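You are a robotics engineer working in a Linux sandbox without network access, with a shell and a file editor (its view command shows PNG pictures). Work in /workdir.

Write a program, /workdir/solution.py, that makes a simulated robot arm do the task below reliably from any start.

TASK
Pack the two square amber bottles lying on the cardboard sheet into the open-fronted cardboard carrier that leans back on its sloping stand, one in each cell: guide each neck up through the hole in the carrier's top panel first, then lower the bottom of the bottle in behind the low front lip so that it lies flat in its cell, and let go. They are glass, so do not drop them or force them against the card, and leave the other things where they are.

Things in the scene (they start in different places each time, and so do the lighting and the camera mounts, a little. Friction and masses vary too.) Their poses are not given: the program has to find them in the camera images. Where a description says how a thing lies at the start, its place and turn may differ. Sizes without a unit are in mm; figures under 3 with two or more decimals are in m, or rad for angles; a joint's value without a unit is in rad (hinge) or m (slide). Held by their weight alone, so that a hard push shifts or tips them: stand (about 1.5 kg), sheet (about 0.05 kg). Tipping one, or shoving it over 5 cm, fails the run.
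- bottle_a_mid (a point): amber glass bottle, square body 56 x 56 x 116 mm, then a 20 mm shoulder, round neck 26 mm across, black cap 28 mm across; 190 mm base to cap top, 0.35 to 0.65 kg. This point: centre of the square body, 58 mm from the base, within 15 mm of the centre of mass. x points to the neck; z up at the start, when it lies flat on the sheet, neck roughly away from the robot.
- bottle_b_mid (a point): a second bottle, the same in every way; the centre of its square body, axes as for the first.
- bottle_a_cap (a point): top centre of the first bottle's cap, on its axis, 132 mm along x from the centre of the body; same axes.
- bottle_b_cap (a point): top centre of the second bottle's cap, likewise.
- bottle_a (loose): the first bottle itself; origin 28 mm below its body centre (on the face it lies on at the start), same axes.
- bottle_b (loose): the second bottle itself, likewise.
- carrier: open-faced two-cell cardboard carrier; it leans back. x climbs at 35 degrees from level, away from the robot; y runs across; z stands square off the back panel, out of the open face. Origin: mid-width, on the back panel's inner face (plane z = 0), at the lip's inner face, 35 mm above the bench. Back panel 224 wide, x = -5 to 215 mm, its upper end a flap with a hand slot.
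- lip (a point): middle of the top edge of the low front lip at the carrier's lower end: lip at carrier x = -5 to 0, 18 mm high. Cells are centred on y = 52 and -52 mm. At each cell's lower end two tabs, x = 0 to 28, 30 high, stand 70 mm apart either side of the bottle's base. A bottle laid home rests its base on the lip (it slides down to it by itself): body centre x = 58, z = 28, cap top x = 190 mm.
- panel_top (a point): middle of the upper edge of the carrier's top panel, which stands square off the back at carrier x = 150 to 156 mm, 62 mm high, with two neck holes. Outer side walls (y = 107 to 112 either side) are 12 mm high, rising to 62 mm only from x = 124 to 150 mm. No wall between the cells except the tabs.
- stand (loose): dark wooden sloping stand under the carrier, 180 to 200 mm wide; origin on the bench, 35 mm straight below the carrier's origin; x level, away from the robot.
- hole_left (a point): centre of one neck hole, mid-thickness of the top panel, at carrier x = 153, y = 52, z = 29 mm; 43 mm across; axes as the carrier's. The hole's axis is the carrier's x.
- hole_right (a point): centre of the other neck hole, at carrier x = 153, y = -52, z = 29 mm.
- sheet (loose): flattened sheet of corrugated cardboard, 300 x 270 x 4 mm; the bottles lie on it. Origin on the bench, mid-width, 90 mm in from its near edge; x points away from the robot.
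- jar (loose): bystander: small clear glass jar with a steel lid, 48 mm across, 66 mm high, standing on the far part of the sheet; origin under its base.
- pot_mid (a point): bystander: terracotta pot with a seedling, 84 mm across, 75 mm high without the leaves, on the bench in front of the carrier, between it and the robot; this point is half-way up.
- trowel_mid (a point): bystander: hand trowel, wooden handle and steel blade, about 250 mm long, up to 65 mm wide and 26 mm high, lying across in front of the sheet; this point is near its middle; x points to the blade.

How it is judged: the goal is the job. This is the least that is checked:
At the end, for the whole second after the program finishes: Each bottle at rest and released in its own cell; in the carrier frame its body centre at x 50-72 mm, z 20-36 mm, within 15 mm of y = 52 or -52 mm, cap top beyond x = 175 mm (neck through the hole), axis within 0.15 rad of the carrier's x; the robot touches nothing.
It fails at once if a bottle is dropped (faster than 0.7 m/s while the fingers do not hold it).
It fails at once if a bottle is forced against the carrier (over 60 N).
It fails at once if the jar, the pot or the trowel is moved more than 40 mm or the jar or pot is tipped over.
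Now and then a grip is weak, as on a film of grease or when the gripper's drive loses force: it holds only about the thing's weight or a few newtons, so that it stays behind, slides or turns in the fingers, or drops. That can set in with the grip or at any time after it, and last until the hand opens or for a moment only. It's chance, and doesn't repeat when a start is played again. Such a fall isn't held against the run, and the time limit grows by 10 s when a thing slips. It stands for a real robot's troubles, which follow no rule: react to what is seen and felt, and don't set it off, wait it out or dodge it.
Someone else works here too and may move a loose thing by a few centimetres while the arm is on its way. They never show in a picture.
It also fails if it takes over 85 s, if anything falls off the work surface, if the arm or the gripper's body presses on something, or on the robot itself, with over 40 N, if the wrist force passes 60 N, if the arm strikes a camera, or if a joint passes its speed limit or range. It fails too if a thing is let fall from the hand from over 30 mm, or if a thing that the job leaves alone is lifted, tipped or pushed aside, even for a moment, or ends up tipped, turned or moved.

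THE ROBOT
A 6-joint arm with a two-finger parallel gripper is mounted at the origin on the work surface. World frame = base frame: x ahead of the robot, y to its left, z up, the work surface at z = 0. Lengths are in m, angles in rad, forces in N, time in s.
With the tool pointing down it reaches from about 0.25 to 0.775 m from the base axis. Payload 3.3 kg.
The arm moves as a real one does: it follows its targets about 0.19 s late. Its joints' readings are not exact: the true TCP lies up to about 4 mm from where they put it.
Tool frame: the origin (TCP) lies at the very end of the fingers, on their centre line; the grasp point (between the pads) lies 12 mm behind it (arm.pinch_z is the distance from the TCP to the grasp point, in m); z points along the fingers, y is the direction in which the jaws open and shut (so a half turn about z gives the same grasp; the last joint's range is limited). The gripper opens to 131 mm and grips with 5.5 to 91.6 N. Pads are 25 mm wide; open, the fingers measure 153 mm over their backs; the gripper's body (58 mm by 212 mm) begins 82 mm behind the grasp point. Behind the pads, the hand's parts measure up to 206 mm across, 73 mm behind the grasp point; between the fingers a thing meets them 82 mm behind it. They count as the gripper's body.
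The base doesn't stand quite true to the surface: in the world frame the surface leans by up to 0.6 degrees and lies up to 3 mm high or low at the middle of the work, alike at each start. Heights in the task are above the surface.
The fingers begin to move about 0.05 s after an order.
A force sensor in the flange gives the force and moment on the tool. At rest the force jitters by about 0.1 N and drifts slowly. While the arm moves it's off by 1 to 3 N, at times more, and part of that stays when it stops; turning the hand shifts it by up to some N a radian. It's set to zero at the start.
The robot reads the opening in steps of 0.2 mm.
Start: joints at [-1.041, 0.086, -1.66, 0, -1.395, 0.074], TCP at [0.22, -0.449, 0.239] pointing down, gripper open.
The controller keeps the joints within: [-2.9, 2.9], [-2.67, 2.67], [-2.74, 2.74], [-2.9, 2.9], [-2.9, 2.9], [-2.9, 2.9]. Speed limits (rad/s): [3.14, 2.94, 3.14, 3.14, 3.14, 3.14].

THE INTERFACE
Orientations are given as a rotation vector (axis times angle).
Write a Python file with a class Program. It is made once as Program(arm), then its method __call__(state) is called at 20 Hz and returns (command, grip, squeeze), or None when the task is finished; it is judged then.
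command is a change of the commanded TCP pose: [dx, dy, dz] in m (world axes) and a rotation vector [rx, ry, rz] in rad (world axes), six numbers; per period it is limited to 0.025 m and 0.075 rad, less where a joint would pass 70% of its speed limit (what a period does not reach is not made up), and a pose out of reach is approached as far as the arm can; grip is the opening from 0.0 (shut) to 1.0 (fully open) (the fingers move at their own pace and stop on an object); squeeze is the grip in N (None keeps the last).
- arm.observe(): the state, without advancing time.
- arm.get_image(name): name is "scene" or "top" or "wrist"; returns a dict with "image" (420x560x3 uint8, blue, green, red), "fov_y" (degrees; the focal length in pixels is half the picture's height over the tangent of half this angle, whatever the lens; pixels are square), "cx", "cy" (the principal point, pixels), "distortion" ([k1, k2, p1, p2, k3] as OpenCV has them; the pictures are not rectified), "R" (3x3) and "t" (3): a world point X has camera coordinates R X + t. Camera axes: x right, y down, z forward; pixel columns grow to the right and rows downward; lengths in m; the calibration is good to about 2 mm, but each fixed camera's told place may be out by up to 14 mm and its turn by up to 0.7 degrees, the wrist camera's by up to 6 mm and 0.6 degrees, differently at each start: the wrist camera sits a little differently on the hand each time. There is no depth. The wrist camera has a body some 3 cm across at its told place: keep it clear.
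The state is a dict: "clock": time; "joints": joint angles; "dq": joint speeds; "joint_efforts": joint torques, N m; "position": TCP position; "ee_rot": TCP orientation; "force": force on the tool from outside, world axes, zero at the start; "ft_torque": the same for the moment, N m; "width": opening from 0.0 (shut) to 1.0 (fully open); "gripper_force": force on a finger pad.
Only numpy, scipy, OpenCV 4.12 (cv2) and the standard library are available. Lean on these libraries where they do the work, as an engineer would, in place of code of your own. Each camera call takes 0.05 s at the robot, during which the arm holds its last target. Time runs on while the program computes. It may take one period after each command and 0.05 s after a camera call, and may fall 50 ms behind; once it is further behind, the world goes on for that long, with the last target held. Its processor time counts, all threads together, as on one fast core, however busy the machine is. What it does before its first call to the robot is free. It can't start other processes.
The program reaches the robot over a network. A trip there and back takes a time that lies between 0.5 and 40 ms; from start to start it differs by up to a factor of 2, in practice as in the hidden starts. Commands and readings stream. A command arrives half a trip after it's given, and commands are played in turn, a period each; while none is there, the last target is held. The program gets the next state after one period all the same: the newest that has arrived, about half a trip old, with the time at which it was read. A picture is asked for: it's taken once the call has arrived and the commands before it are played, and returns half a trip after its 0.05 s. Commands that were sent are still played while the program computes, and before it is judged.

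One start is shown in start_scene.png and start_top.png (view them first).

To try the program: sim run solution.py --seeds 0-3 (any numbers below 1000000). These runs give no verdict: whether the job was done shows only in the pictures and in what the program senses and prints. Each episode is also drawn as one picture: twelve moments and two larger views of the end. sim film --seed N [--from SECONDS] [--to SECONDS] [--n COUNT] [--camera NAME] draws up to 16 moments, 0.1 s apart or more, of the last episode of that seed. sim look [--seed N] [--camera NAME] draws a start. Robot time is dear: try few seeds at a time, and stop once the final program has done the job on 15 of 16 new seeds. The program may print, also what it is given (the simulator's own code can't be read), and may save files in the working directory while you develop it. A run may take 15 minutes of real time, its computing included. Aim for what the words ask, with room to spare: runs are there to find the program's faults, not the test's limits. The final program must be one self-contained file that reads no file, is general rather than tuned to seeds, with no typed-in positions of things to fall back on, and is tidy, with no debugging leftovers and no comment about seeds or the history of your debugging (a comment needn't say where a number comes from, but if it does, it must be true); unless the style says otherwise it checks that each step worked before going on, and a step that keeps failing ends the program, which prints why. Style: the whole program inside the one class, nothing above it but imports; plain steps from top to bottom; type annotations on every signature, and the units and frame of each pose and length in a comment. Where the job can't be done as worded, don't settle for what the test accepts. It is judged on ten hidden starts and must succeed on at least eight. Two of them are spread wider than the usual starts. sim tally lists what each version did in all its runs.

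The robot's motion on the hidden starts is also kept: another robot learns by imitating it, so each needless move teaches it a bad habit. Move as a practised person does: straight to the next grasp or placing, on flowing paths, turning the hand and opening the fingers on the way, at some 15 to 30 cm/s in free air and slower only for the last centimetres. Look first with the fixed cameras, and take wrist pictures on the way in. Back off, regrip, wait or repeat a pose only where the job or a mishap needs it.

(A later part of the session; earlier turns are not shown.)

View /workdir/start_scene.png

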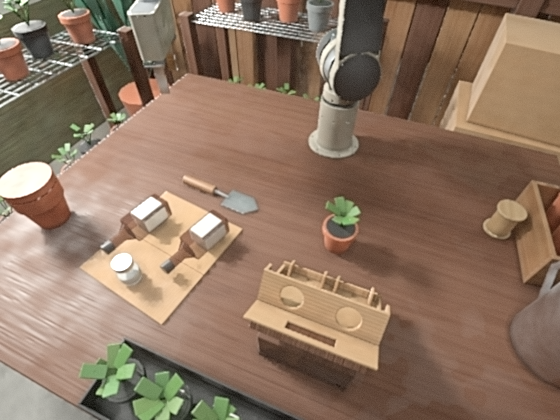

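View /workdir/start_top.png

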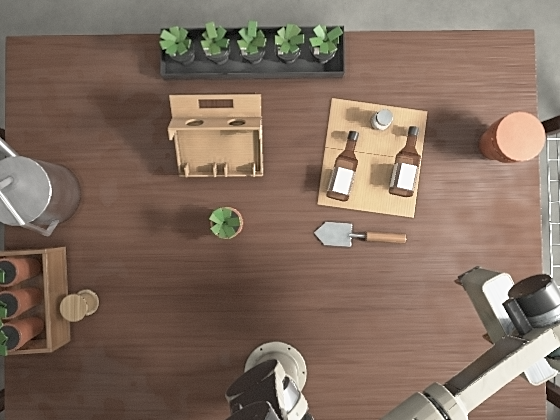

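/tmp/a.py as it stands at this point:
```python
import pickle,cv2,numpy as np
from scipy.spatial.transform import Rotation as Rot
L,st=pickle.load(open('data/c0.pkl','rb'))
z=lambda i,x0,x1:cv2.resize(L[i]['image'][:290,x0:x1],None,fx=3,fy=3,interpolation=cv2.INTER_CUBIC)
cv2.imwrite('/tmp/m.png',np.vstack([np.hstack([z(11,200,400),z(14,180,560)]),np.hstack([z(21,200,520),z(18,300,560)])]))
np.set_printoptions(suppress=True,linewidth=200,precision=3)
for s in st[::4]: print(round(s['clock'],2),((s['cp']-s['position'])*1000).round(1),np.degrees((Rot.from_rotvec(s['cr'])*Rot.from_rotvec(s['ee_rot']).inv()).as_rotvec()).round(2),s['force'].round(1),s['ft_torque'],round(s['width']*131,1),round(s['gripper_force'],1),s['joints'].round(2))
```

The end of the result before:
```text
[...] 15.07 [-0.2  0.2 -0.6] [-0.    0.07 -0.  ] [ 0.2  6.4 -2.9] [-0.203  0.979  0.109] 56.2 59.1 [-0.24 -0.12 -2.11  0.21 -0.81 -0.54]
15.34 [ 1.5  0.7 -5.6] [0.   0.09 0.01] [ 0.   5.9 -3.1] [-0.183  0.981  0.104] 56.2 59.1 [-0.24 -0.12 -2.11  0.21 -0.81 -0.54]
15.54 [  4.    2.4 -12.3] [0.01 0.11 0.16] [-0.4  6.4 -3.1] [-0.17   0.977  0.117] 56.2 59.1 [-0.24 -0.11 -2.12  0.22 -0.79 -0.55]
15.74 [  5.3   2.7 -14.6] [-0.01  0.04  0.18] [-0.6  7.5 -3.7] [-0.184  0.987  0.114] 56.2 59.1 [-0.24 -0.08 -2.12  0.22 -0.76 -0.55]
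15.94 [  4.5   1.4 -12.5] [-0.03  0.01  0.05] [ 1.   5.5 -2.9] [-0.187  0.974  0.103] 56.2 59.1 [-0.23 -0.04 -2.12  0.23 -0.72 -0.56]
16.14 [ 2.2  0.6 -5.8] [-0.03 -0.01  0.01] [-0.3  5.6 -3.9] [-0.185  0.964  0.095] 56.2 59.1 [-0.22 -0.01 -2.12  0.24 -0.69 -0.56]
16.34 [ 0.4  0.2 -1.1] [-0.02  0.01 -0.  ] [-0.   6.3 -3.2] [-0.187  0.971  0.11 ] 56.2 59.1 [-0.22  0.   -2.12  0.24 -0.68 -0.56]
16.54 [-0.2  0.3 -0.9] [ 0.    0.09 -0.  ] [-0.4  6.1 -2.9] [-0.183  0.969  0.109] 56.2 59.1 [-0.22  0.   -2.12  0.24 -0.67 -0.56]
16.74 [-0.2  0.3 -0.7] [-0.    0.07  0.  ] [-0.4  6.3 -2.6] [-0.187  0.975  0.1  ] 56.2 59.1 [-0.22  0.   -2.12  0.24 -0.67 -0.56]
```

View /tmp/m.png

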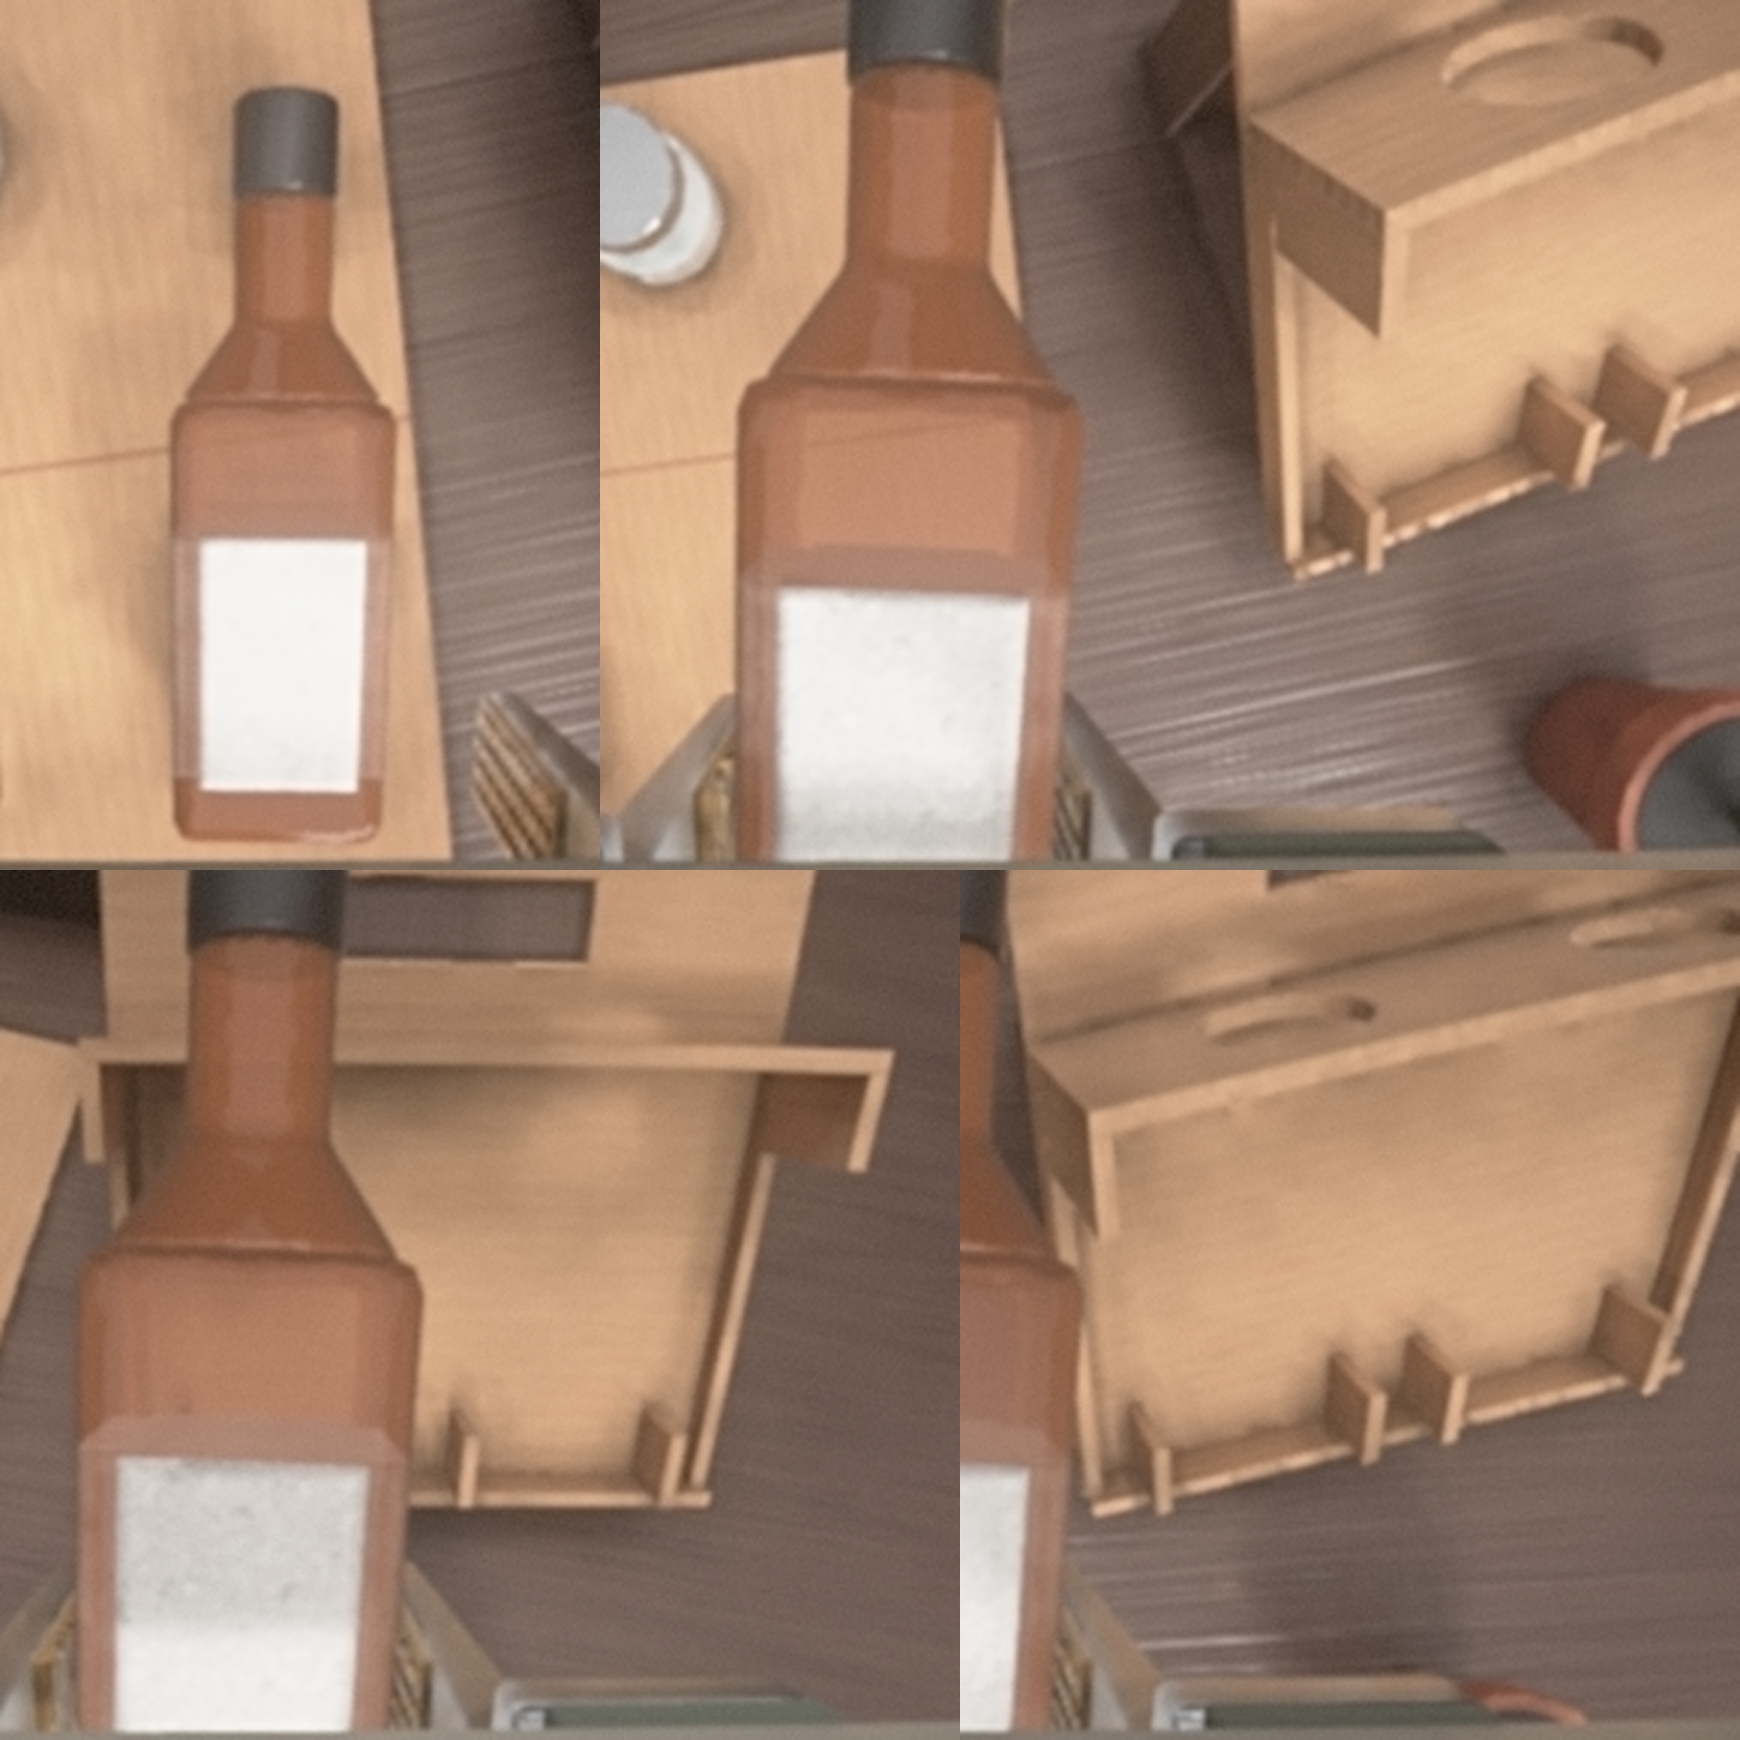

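```bash
cd /workdir; cat > vis.py <<'E'
from itertools import product
from types import SimpleNamespace
from typing import Any, Callable, Generator, Iterator, Optional, Sequence

import cv2
import numpy as np
from numpy import ndarray
from scipy.spatial.transform import Rotation

class V:
    SLOPE = np.radians(35)
    CARD = np.array([
        [[-5, -112, -5], [178, 112, 0]], [[200, -112, -5], [215, 112, 0]],
        [[178, 42, -5], [200, 112, 0]], [[178, -112, -5], [200, -42, 0]],
        [[-5, -112, 0], [0, 112, 18]], [[150, -112, 0], [156, 112, 62]],
        [[0, 107, 0], [124, 112, 12]], [[0, -112, 0], [124, -107, 12]],
        [[124, 107, 0], [150, 112, 62]], [[124, -112, 0], [150, -107, 62]],
        [[0, 12, 0], [28, 17, 30]], [[0, -17, 0], [28, -12, 30]],
        [[0, 87, 0], [28, 92, 30]], [[0, -92, 0], [28, -87, 30]]]) / 1000
    GLASS = np.array([[[-58, -28, -28], [70, 28, 28]], [[70, -14, -14], [132, 14, 14]]]) / 1000
    LABEL=(-.046,.024,.021,.0285); CAP=.111; ROUND=.005; RN=.013; RC=.014

    def __init__(self):
        self.lens={}
        self.card_points, self.card_tangents = self.box_edges(self.CARD, 0.007)

    @staticmethod
    def pose(position=(0,0,0), yaw=0., pitch=0., roll=0.):
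        T=np.eye(4); T[:3,:3]=Rotation.from_euler("ZYX",[yaw,-pitch,roll]).as_matrix(); T[:3,3]=position; return T
    @staticmethod
    def apply(T, points): return np.asarray(points) @ T[:3,:3].T + T[:3,3]
    @staticmethod
    def unit(v): return v/np.maximum(np.linalg.norm(v,axis=-1,keepdims=True),1e-9)
    @staticmethod
    def nudge(T, change):
        out=T.copy(); out[:3,:3]=Rotation.from_rotvec(change[3:]).as_matrix()@T[:3,:3]; out[:3,3]+=change[:3]; return out
    @staticmethod
    def change(a,b): return np.r_[b[:3,3]-a[:3,3], Rotation.from_matrix(b[:3,:3]@a[:3,:3].T).as_rotvec()]
    @staticmethod
    def line(a,b,spacing):
        a,b=np.array(a,float),np.array(b,float); n=max(1,round(np.linalg.norm(b-a)/spacing))
        return a+(b-a)*((np.arange(n)+.5)/n)[:,None]
    def box_edges(self, boxes, spacing):
        points,tangents=[],[]
        for box,axis,i,j in product(boxes,range(3),(0,1),(0,1)):
            ends=box.copy(); ends[:,axis-1]=box[i,axis-1]; ends[:,axis-2]=box[j,axis-2]
            points.append(self.line(*ends,spacing)); tangents.append(np.tile(np.eye(3)[axis],(len(points[-1]),1)))
        points,tangents=np.vstack(points),np.vstack(tangents)
        # a true edge has solid in one or three of the four quadrants round it
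        u,v=np.roll(tangents,1,1),np.roll(tangents,2,1)
        solid=0
        for i,j in product((-1,1),repeat=2):
            probe=(points+5e-4*(i*u+j*v))[:,None]
            solid=solid+((probe>=boxes[:,0])&(probe<=boxes[:,1])).all(2).any(1)
        keep=solid%2==1
        return points[keep],tangents[keep]

    def view(self, name, shot):
        h,w=shot["image"].shape[:2]
        f=h/2/np.tan(np.radians(shot["fov_y"])/2)
        K=np.array([[f,0,shot["cx"]],[0,f,shot["cy"]],[0,0,1]])
        if name not in self.lens:
            self.lens[name]=cv2.initUndistortRectifyMap(K,np.array(shot["distortion"]),None,K,(w,h),cv2.CV_32FC1)
        image=cv2.remap(shot["image"].astype(np.float32),*self.lens[name],cv2.INTER_LINEAR,borderMode=cv2.BORDER_REPLICATE)
        extr=np.eye(4); extr[:3,:3],extr[:3,3]=shot["R"],shot["t"]
        clear=np.zeros((h,w),np.uint8); clear[2:(272 if name=='wrist' else -2),2:-2]=1
        return SimpleNamespace(image=image,K=K,pose=np.linalg.inv(extr),clear=clear)
    def project(self, view, points):
        p=self.apply(np.linalg.inv(view.pose),points)@view.K.T
        return p[...,:2]/np.maximum(p[...,2:],1e-3)
    def hide(self, view, T, boxes, margin):
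        for lo,hi in boxes:
            corners=self.apply(T,list(product(*zip(lo-margin,hi+margin))))
            cv2.fillConvexPoly(view.clear,cv2.convexHull(self.project(view,corners).clip(-3000,3000).astype(np.int32)),0)
    @staticmethod
    def sample(image, pixels):
        return cv2.remap(image,pixels.astype(np.float32),None,cv2.INTER_LINEAR)

    def cast(self, eye, targets):
        """share of way to each target at which ray first meets card"""
        inverse=1/(targets-eye+1e-12)
        lo,hi=((self.CARD[:,i]-eye).T[:,:,None]*inverse.T[:,None] for i in (0,1))
        enter,leave=np.minimum(lo,hi).max(0),np.maximum(lo,hi).min(0)
        return np.where(enter<leave,enter,np.inf).min(0)
    def carrier_edges(self, eye):
        points,tangents=self.card_points,self.card_tangents
        seen=(1-self.cast(eye,points))*np.linalg.norm(points-eye,axis=1)<.001
        points,tangents=points[seen],tangents[seen]
        across=self.unit(np.cross(tangents,points-eye))
        sign=np.isfinite(self.cast(eye,points+.001*across))*1.-np.isfinite(self.cast(eye,points-.001*across))
        return points,across,sign,0*sign
    def bottle_edges(self, eye):
        parts=[]
        def add(points,tangent,bright,sure):
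            across=self.unit(np.cross(tangent,points-eye))
            across*=np.sign((across*bright).sum(-1,keepdims=True))
            parts.append(np.c_[points,across,np.ones(len(points)),np.full(len(points),sure)])
        X=np.array([1.,0,0]); x0,x1,half,top=self.LABEL
        toward=self.unit(eye*[0,1,1]); side=np.cross(X,toward)
        for n in np.array([[0,0,1.],[0,1,0],[0,0,-1],[0,-1,0]]):
            if n@self.unit(eye-top*n)>.55:
                s=np.cross(X,n)
                for k in (-1,1): add(self.line(top*n+k*half*s+x0*X,top*n+k*half*s+x1*X,.006),X,-k*s,1)
                for x,k in ((x0,1),(x1,-1)): add(self.line(top*n-half*s+x*X,top*n+half*s+x*X,.005),s,k*X,1)
        for k in (-1,1):
            corners=np.array([[0,i,j] for i,j in product((-1,1),repeat=2)])*(.028-self.ROUND)
            corner=corners[np.argmax(self.unit((corners-eye)*[0,1,1])@side*k)]
            for centre,r,a,b,sure in ((corner,self.ROUND,-.052,.052,0),(0*X,self.RN,.082,self.CAP-.003,0),(0*X,self.RC,self.CAP+.001,.131,1)):
                ray=(eye-centre)*[0,1,1]; sine=r/np.linalg.norm(ray); ray=self.unit(ray)
                n=sine*ray+k*np.sqrt(1-sine**2)*np.cross(X,ray)
                add(self.line(centre+r*n+a*X,centre+r*n+b*X,.006 if r==self.ROUND else .003),X,n,sure)
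        angle=np.linspace(-1,1,7)[:,None]; ring=np.cos(angle)*toward+np.sin(angle)*side
        add(self.CAP*X+self.RC*ring,np.cross(X,ring),-X,1)
        add(.132*X+self.RC*ring*(1 if eye[0]<.132 else -1),np.cross(X,ring),X,1)
        table=np.vstack(parts)
        return table[:,:3],table[:,3:6],table[:,6],table[:,7]
    def edges(self, view, thing, T):
        eye=self.apply(np.linalg.inv(T),view.pose[:3,3])
        return (self.carrier_edges if thing=='carrier' else self.bottle_edges)(eye)
    def tone(self, view, thing):
        b,g,r=cv2.split(view.image)
        return cv2.log((g+8)/(b+8))*6 if thing=='carrier' else cv2.log(g+20)*3

    def search(self, view, thing, T, reach, step, levels=3):
        """reach: 6-vector; step m"""
        points,across,sign,_=self.edges(view,thing,T)
        across=(across*sign[:,None])[sign!=0]; points=points[sign!=0]
        keep=np.linspace(0,len(points)-1,min(70,len(points))).astype(int); points,across=points[keep],across[keep]
        tone=self.tone(view,thing); camera=view.K@np.linalg.inv(view.pose)[:3]
        scale=view.K[0,0]/np.linalg.norm(view.pose[:3,3]-T[:3,3])
        reach=np.array(reach,float)
        for level in range(levels):
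            steps=step*np.array([1,1,1,20,10,10])
            counts=np.ceil(reach/steps-1e-6).astype(int)
            grid=[np.arange(-n,n+1)*s for n,s in zip(counts,steps)]
            shifts,turns=np.array(list(product(*grid[:3]))),np.array(list(product(*grid[3:])))
            blurred=cv2.GaussianBlur(tone,(0,0),max(.6,.35*step*scale)); blurred[view.clear==0]=np.nan
            gap=max(.8*step,1.2/scale)
            probes=np.vstack([points+gap*across,points-gap*across])@T[:3,:3].T
            moved=((shifts+T[:3,3])@camera[:,:3].T+camera[:,3]).astype(np.float32)
            scores=[]
            for turn in Rotation.from_rotvec(turns).as_matrix():
                local=(probes@(camera[:,:3]@turn).T).astype(np.float32)
                u,v,w=(moved[:,i,None]+local[:,i] for i in range(3))
                value=cv2.remap(blurred,u/w,v/w,cv2.INTER_LINEAR,borderValue=np.nan)
                scores.append(np.nansum(np.clip(value[:,:len(points)]-value[:,len(points):],-.5,1),1)/len(points))
            i,j=np.unravel_index(np.argmax(scores),(len(turns),len(shifts)))
            T=self.nudge(T,np.r_[shifts[j],turns[i]])
            reach=np.minimum(reach,steps); step/=2
        return T,float(np.max(scores))

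    def refine(self, view, thing, T, prior, sigma, windows=(5,4,3,2,2,1.5)):
        smooth=cv2.GaussianBlur(view.image,(0,0),.7)
        points,across,sign,sure=self.edges(view,thing,T)
        offsets=np.arange(-8,8.1,.5)
        for window in windows:
            world=self.apply(T,points); pixels=self.project(view,world)
            normal=self.unit(self.project(view,self.apply(T,points+1e-4*across))-pixels)
            track=pixels[:,None]+offsets[:,None]*normal[:,None]
            clear=self.sample(view.clear,track[:,[10,16,22]]).all(1)
            profile=self.sample(smooth,track)
            slope=profile[:,2:]-profile[:,:-2]
            strength=np.linalg.norm(slope,axis=2)*((slope[...,1]>0)|(sure[:,None]==0))
            before,here,after=strength[:,:-2],strength[:,1:-1],strength[:,2:]
            merit=np.minimum(here,20)*((here>=before)&(here>after)&(here>3))*np.exp(-.5*(offsets[2:-2]/window)**2)
            best=(np.arange(len(points)),merit.argmax(1))
            miss=offsets[2:-2][best[1]]+.25*(after-before)[best]/np.maximum((2*here-before-after)[best],1e-3)
            weight=clear*(merit[best]>0)*np.minimum(here[best],20)/20/(1+(2*miss/window)**2)**2
            jacobian=np.stack([((self.project(view,self.apply(self.nudge(T,1e-5*e),points))-pixels)*normal).sum(1)/1e-5 for e in np.eye(6)],1)
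            info=np.diag(1/np.square(sigma))
            H=jacobian.T@(weight[:,None]*jacobian)
            T=self.nudge(T,np.linalg.solve(H+info,jacobian.T@(weight*miss)+info@self.change(T,prior)))
        matched=clear&(merit[best]>3)&(np.abs(miss)<1.2)
        self.dbg=SimpleNamespace(pixels=pixels,normal=normal,miss=miss,weight=weight,clear=clear,matched=matched,points=points,across=across,cov=np.linalg.inv(H+info))
        return T,matched.sum()/max(clear.sum(),40)
E
cat > t1.py <<'E'
import pickle,time,cv2,numpy as np
from vis import *
np.set_printoptions(suppress=True,linewidth=200,precision=2)
L,st=pickle.load(open('data/c0.pkl','rb'))
v=V(); print(len(v.card_points))
def show(T): 
    e=np.degrees(Rotation.from_matrix(T[:3,:3]).as_euler('ZYX')); return np.r_[T[:3,3]*1000,e]
def draw(w,im=None):
    if im is None: im=cv2.resize(w.image.clip(0,255).astype(np.uint8),None,fx=3,fy=3,interpolation=cv2.INTER_CUBIC)
    d=v.dbg
    for p,c,m in zip(d.pixels,d.clear,d.matched):
        if c: cv2.circle(im,tuple(((p*3+1)*4).astype(int).tolist()),8,(0,255,0) if m else (0,0,255),-1,cv2.LINE_AA,2)
    return im
def toolT(s):
    T=np.eye(4);T[:3,:3]=Rotation.from_rotvec(s['ee_rot']).as_matrix()@np.diag([1,-1,-1]);T[:3,3]=s['position'];return T
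if __name__=='__main__':
  C0=v.pose([.56,-.13,.035],.1,v.SLOPE); B0=v.pose([.55,.07,.032],-.15)
  out={}
  mount=np.linalg.inv(toolT(L[2]['s0']))@v.view('wrist',L[2]).pose
  for i in [0,1,5,6,7,8,9,10,11,12,14,17,18,19,20,21,24,25]:
    t=time.process_time()
    w=v.view(L[i]['name'],L[i]); im=None
    wr=L[i]['name']=='wrist'
    if i<=12:
        B,s=v.search(w,'bottle',B0,[.055,.055,0,0,0,.3],.006); t1=time.process_time()
        B,q=v.refine(w,'bottle',B,B,[.02,.02,.005,.01,.01,.1]); t2=time.process_time(); im=draw(w)
        print(i,'B',show(B),round(s,2),round(q,2),np.sqrt(np.diag(v.dbg.cov))*1000,round(t1-t,3),round(t2-t1,3))
    else:
        hand=w.pose@np.linalg.inv(mount); wp=w.pose; w.pose=mount
        H,s=v.search(w,'bottle',v.pose([0,0,.01]),[.02,.006,.02,0,.3,0],.004)
        H,q=v.refine(w,'bottle',H,v.pose([0,0,.01]),[.02,.005,.02,.01,.02,.01]); im=draw(w)
        print(i,'H',show(H),round(s,2),round(q,2),np.sqrt(np.diag(v.dbg.cov))*1000)
        v.hide(w,H,v.GLASS,.002); w.pose=wp
    t=time.process_time()
    C,s=v.search(w,'carrier',C0,[.055,.055,0,0,0,.2],.008); t1=time.process_time()
    C,q=v.refine(w,'carrier',C,C,[.02,.02,.005,.01,.01,.1]); t2=time.process_time()
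    print(i,'   C',show(C),round(s,2),round(q,2),v.dbg.clear.sum(),np.sqrt(np.diag(v.dbg.cov))*1000,round(t1-t,3),round(t2-t1,3))
    out[i]=draw(w,im)[:850]
  cv2.imwrite('/tmp/m.png',np.vstack([out[11],out[21]]))
E
OMP_NUM_THREADS=1 python3 t1.py
```

View /tmp/m.png

```text
816
0 B [548.07  91.9   29.74 -12.9    0.18  -0.03] 0.79 0.84 [1.14 0.5  4.69 9.04 9.7  5.75] 0.036 0.014
0    C [ 556.09 -142.91   27.9     9.88  -34.77   -0.06] 0.55 0.91 591 [0.47 0.39 1.81 5.67 5.28 3.44] 0.016 0.025
1 B [565.39  74.66  22.37 -12.43   0.01  -0.18] 0.67 0.91 [1.74 0.7  3.63 8.96 9.78 5.82] 0.021 0.007
1    C [ 576.16 -156.04   29.12   10.79  -35.2    -0.47] 0.43 0.7 514 [0.76 0.9  1.38 3.81 2.83 3.04] 0.009 0.014
5 B [559.68  88.66  23.76 -13.8   -0.06   0.41] 0.6 0.72 [0.83 1.4  1.85 7.43 9.12 9.14] 0.019 0.008
5    C [ 561.01 -157.45   30.3    10.54  -35.      0.07] 0.13 0.63 240 [0.39 0.34 1.02 7.48 7.86 3.59] 0.015 0.028
6 B [555.67  83.48  24.54 -13.13   0.32   0.24] 0.63 0.88 [0.44 0.44 1.55 7.37 7.76 3.66] 0.02 0.009
6    C [ 553.74 -155.26   28.44   10.7   -35.07   -0.62] 0.12 0.73 290 [0.21 0.28 0.65 4.21 7.78 2.19] 0.012 0.019
7 B [554.22  80.89  25.15 -12.81   0.16   0.06] 0.6 0.86 [0.3  0.28 1.58 9.43 8.79 3.23] 0.02 0.009
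7    C [ 558.62 -155.15   32.82   10.36  -34.49   -0.07] 0.08 0.69 252 [0.44 0.46 0.93 2.55 3.49 2.71] 0.013 0.02
8 B [554.34  80.49  25.34 -12.68   0.12   0.03] 0.6 0.81 [0.29 0.29 1.58 9.48 8.82 3.23] 0.026 0.013
8    C [ 558.08 -155.62   31.68   10.19  -34.4    -0.03] 0.11 0.74 248 [0.39 0.5  0.98 2.69 3.16 2.72] 0.018 0.028
9 B [554.69  80.39  25.48 -12.67   0.12  -0.01] 0.59 0.85 [0.28 0.28 1.45 9.42 8.62 3.09] 0.027 0.014
9    C [ 557.58 -155.54   32.32   10.11  -34.19   -0.02] 0.09 0.84 222 [0.32 0.43 0.7  2.33 2.62 2.57] 0.018 0.028
10 B [555.35  79.96  25.57 -12.54  -0.18  -0.02] 0.61 0.83 [0.24 0.28 1.17 9.33 8.17 3.  ] 0.029 0.014
10    C [ 556.84 -156.79   31.     11.22  -35.07   -0.69] 0.08 0.67 151 [0.62 0.51 1.05 2.95 6.42 4.26] 0.018 0.027
11 B [555.81  79.83  25.79 -12.56  -0.14  -0.03] 0.61 0.82 [0.22 0.26 1.06 9.25 7.8  2.85] 0.029 0.014
11    C [ 558.59 -155.02   34.16   10.44  -34.74   -0.23] 0.08 0.82 123 [0.8  1.02 1.84 5.51 7.91 4.85] 0.018 0.027
12 B [557.59  80.01  28.4  -13.01   0.11  -0.05] 0.36 0.77 [0.33 0.29 0.75 9.27 8.9  3.42] 0.032 0.013
12    C [ 559.64 -156.22   33.29   11.49  -35.02   -0.1 ] 0.06 0.5 29 [ 1.89  2.02  3.05  9.35  9.9  12.33] 0.018 0.026
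14 H [11.7   1.46  6.54 -1.25  1.96 -0.4 ] 0.34 0.63 [ 0.46  0.34  1.5   9.25 14.62  4.03]
14    C [ 558.   -155.67   31.33   10.15  -34.34    0.04] 0.11 0.74 248 [0.38 0.5  0.97 2.68 3.   2.69] 0.017 0.028
17 H [10.29  2.07  3.6  -1.51  1.73 -0.45] 0.27 0.7 [ 0.27  0.32  1.37  9.21 12.52  3.67]
17    C [ 557.64 -154.58   33.58   10.19  -34.24    0.11] 0.09 0.86 262 [0.27 0.42 0.71 2.16 2.69 2.06] 0.012 0.021
18 H [10.51  1.85  5.69 -1.41  3.36 -0.45] 0.21 0.74 [ 0.25  0.29  1.13  9.18 10.77  3.71]
18    C [ 560.66 -151.5    33.34   10.05  -36.22    0.13] 0.07 0.52 273 [0.24 0.45 0.64 4.26 2.78 2.47] 0.019 0.028
19 H [10.81  2.43  3.51 -2.06  2.74 -0.61] 0.18 0.79 [0.2  0.28 1.06 9.2  9.99 3.35]
19    C [ 560.84 -151.24   30.04    9.97  -33.45   -0.1 ] 0.15 0.49 321 [0.37 0.34 0.62 5.83 4.45 3.98] 0.018 0.027
20 H [10.73 -1.54 -0.84  0.12  0.24  0.07] 0.22 0.48 [ 0.31  0.46  1.76  9.74 15.69  4.61]
20    C [ 555.75 -148.63   32.64   10.29  -34.51    0.33] 0.12 0.54 288 [0.46 0.27 0.62 5.85 3.72 3.92] 0.018 0.027
21 H [11.51 -1.4  -4.27 -0.01 -0.7  -0.01] 0.2 0.48 [ 0.26  0.35  1.42  9.69 13.48  3.42]
21    C [ 558.52 -145.14   32.96    7.91  -34.69   -0.6 ] 0.13 0.42 281 [0.6  0.4  0.83 7.72 4.08 5.19] 0.017 0.025
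24 H [11.26  0.63 -2.57 -1.06 -0.02 -0.24] 0.13 0.63 [ 0.24  0.44  1.81  9.58 16.33  4.75]
24    C [ 557.15 -154.26   32.27   10.13  -34.15    0.41] 0.13 0.8 250 [0.28 0.17 0.4  4.16 3.21 2.63] 0.019 0.019
25 H [11.09  2.92  1.47 -1.51  1.81 -0.37] 0.14 0.68 [ 0.21  0.29  1.09  9.29 10.57  4.66]
25    C [ 557.44 -154.34   32.85   10.1   -34.27    0.51] 0.09 0.81 208 [0.21 0.18 0.38 3.09 2.97 2.22] 0.013 0.017
```

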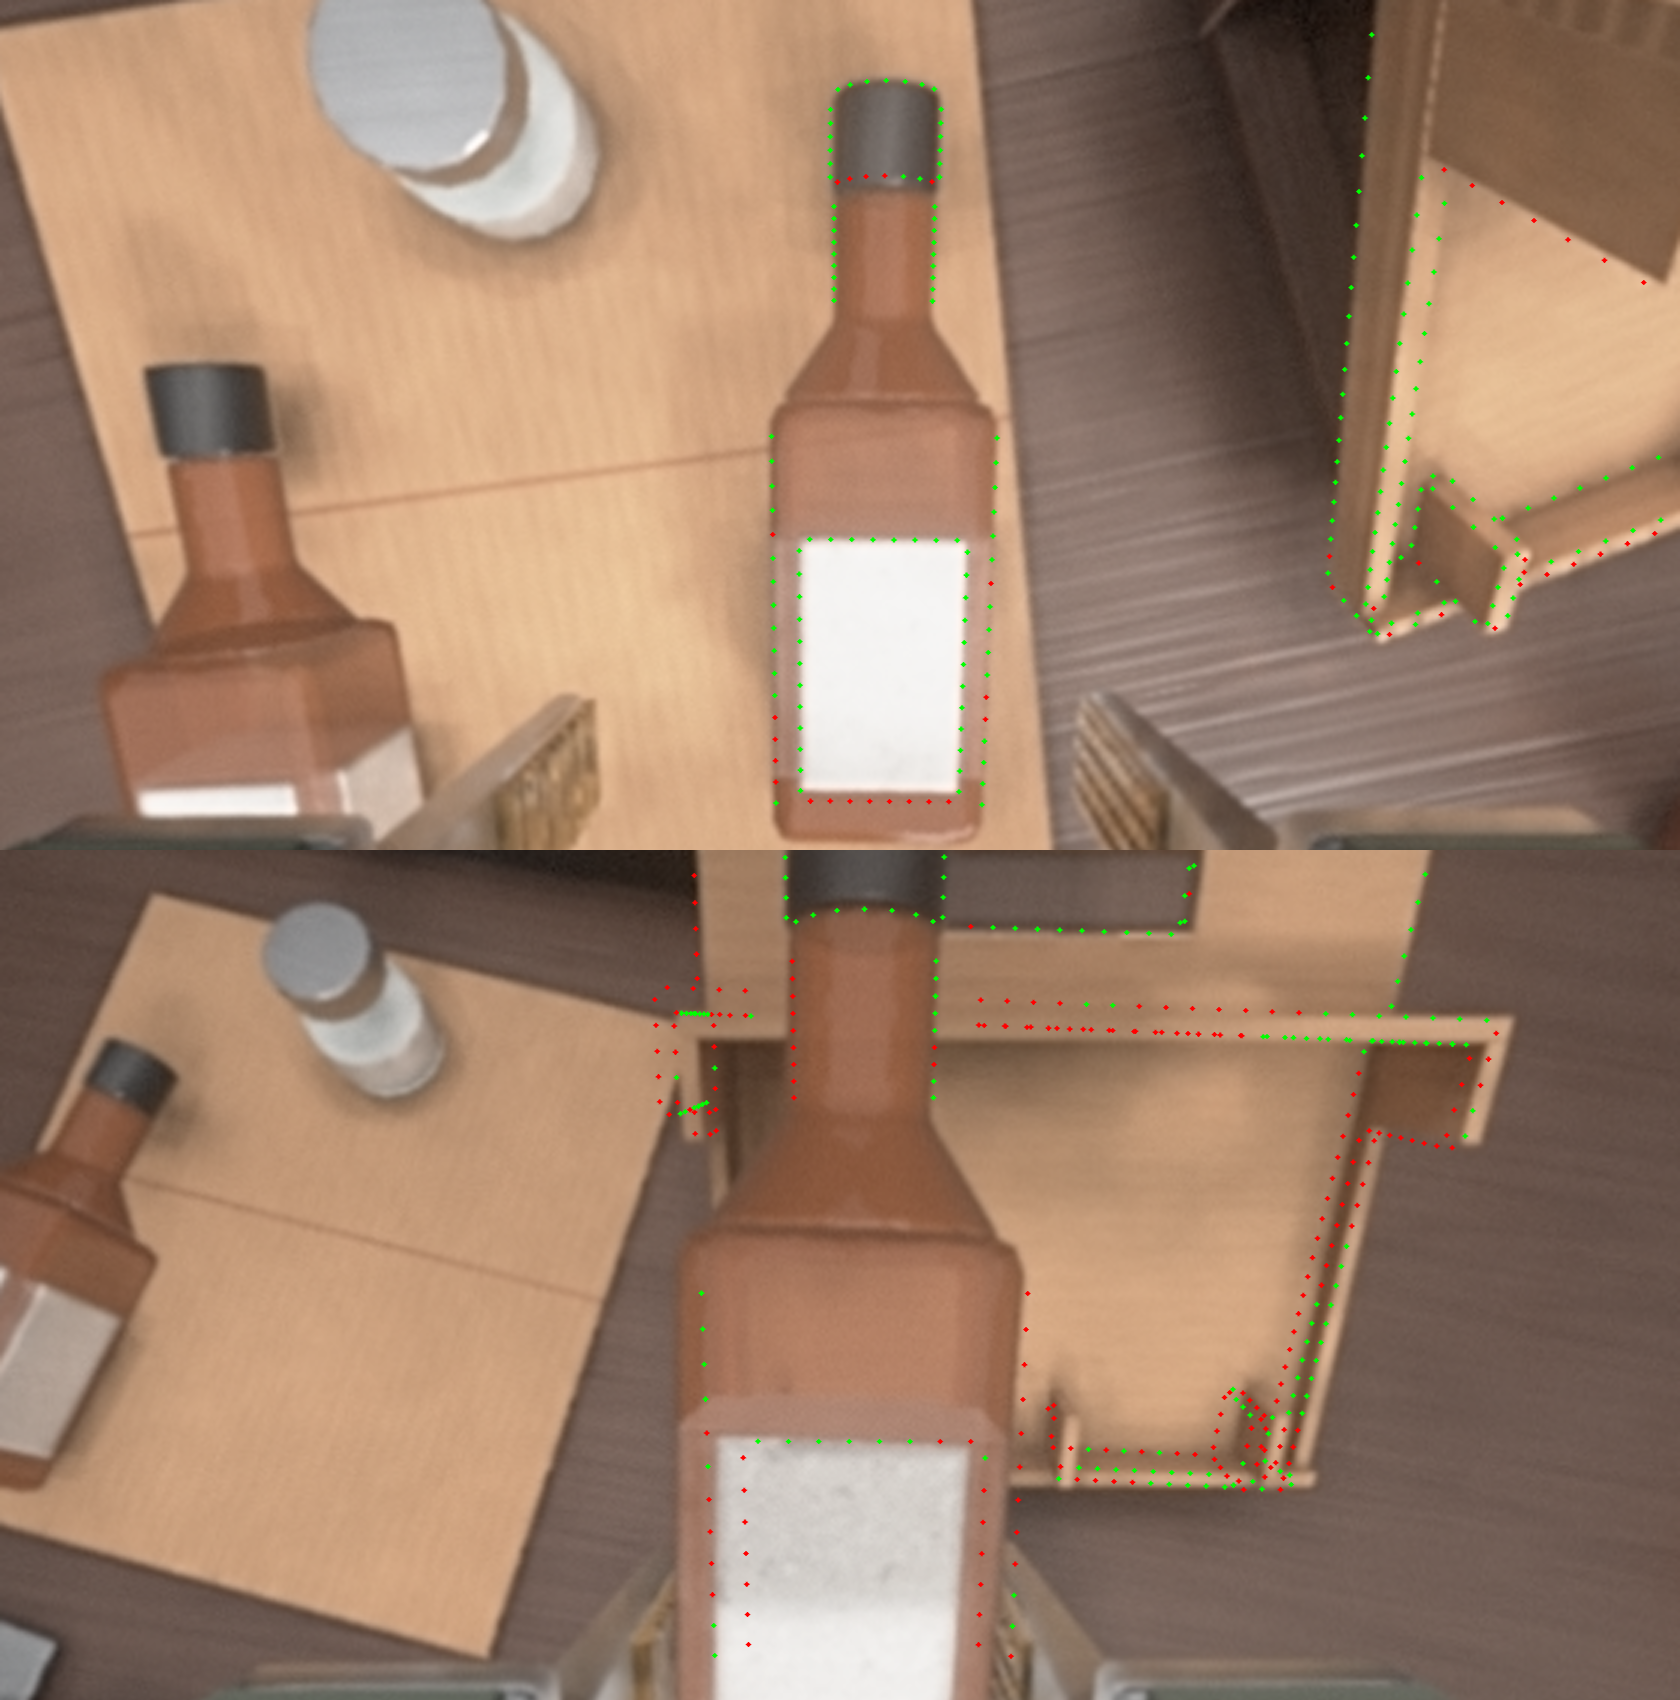

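```bash
cd /workdir; cat > t2.py <<'E'
from t1 import *
from scipy.optimize import least_squares
V.line=staticmethod(lambda a,b,sp:np.array(a,float)+(np.array(b,float)-a)*((np.arange(10)+.5)/10)[:,None])
def ba(thing,ids,T0,setd,d0,dsig,names):
    ws=[v.view('wrist',L[i]) for i in ids]; P=[w.pose.copy() for w in ws]
    if thing=='carrier':
        for i,w in zip(ids,ws):
            if i>12: w.clear[:,222:345]=0
    x=np.zeros(12+len(d0)); sig=np.r_[[1]*6,[.003]*3,[.006]*3,dsig]
    def put(x):
        setd(np.array(d0)+x[12:])
        for w,p in zip(ws,P): w.pose=p@v.nudge(np.eye(4),x[6:12])
        return v.nudge(T0,x[:6])
    for win in (4,3,2,1.5,1.5):
        T=put(x); obs=[]
        for w in ws:
            v.refine(w,thing,T,T,[1e-9]*6,(win,)); d=v.dbg
            obs.append((d.pixels+d.normal*d.miss[:,None],d.normal,np.sqrt(d.weight),d.points))
        def res(x):
            T=put(x); r=[x/sig]
            for w,(t,n,wt,pts) in zip(ws,obs):
                p=v.edges(w,thing,T)[0]
                r.append(((v.project(w,v.apply(T,p))-t)*n).sum(1)*wt)
            return np.concatenate(r)
        s=least_squares(res,x,x_scale=1e-3,diff_step=None); x=s.x
    print(show(put(x)),'mount',x[6:12]*1000,'rms',np.sqrt(np.mean(s.fun**2)))
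    print(dict(zip(names,((np.array(d0)+x[12:])*1000).round(2).tolist())),np.sqrt(np.diag(np.linalg.inv(s.jac.T@s.jac)))[12:]*1000)
def setd(d): v.LABEL=tuple(d[:4]); v.CAP,v.ROUND,v.RN,v.RC=d[4:]
ba('bottle',[6,7,8,9,10,11,12],v.pose([.5555,.080,.026],-.22),setd,[-.043,.024,.021,.0285,.108,.005,.013,.014],[.01,.01,.01,.0005,.01,.003,.001,.001],'x0 x1 half top cap round rn rc'.split())
# carrier: rectified planes
C=v.pose([.5575,-.1548,.0325],np.radians(10.15),np.radians(34.3))
ims=[]
for i,z in ((21,0),(21,.03),(24,.03),(25,.03),(0,0)):
    w=v.view(L[i]['name'],L[i]); 
    if i>0: w.clear[:,222:345]=0
    T,q=v.refine(w,'carrier',C if i else v.pose([.556,-.143,.028],np.radians(9.9),np.radians(34.8)),C,[.02,.02,.005,.01,.01,.1]); print(show(T),q)
    if i in(21,25): ims.append(draw(w)[:850])
    if z==0:
        xs,ys=np.meshgrid(np.arange(160,230,.25),np.arange(-60,60,.25),indexing='ij')
        g=v.sample(w.image,v.project(w,v.apply(T,np.stack([xs,ys,0*xs],-1)/1000)))[...,1]
        a=np.diff(g[:,120:200].mean(1)); b=np.diff(g[100:140].mean(0))
        from scipy.signal import find_peaks
        print('x',160.125+.25*find_peaks(abs(a),height=abs(a).max()*.4,distance=16)[0],'y',-59.875+.25*find_peaks(abs(b),height=abs(b).max()*.4,distance=16)[0])
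cv2.imwrite('/tmp/m.png',np.vstack(ims[1:3]))
E
OMP_NUM_THREADS=1 python3 t2.py
```

View /tmp/m.png

```text
816
[561.3   78.32  28.79 -12.9   -0.13   0.59] mount [ 0.3  -1.71 -0.41 17.57  2.23  0.73] rms 0.22241043428658772
{'x0': -41.31, 'x1': 24.58, 'half': 20.41, 'top': 28.46, 'cap': 108.16, 'round': 5.7, 'rn': 12.89, 'rc': 13.36} [0.55 0.48 0.11 0.47 0.26 0.99 0.09 0.09]
[ 556.71 -153.95   32.2    10.11  -34.14    0.31] 0.867579908675799
x [202.38] y [-42.88]
[ 556.71 -153.95   32.2    10.11  -34.14    0.31] 0.867579908675799
[ 557.25 -154.42   31.94   10.13  -33.96    0.23] 0.861244019138756
[ 557.53 -154.55   32.46   10.11  -34.1     0.38] 0.8939393939393939
[ 555.33 -143.6    26.31   10.13  -34.74    0.11] 0.9272419627749577
x [180.62 203.38 215.38] y [-42.88  43.62]
```

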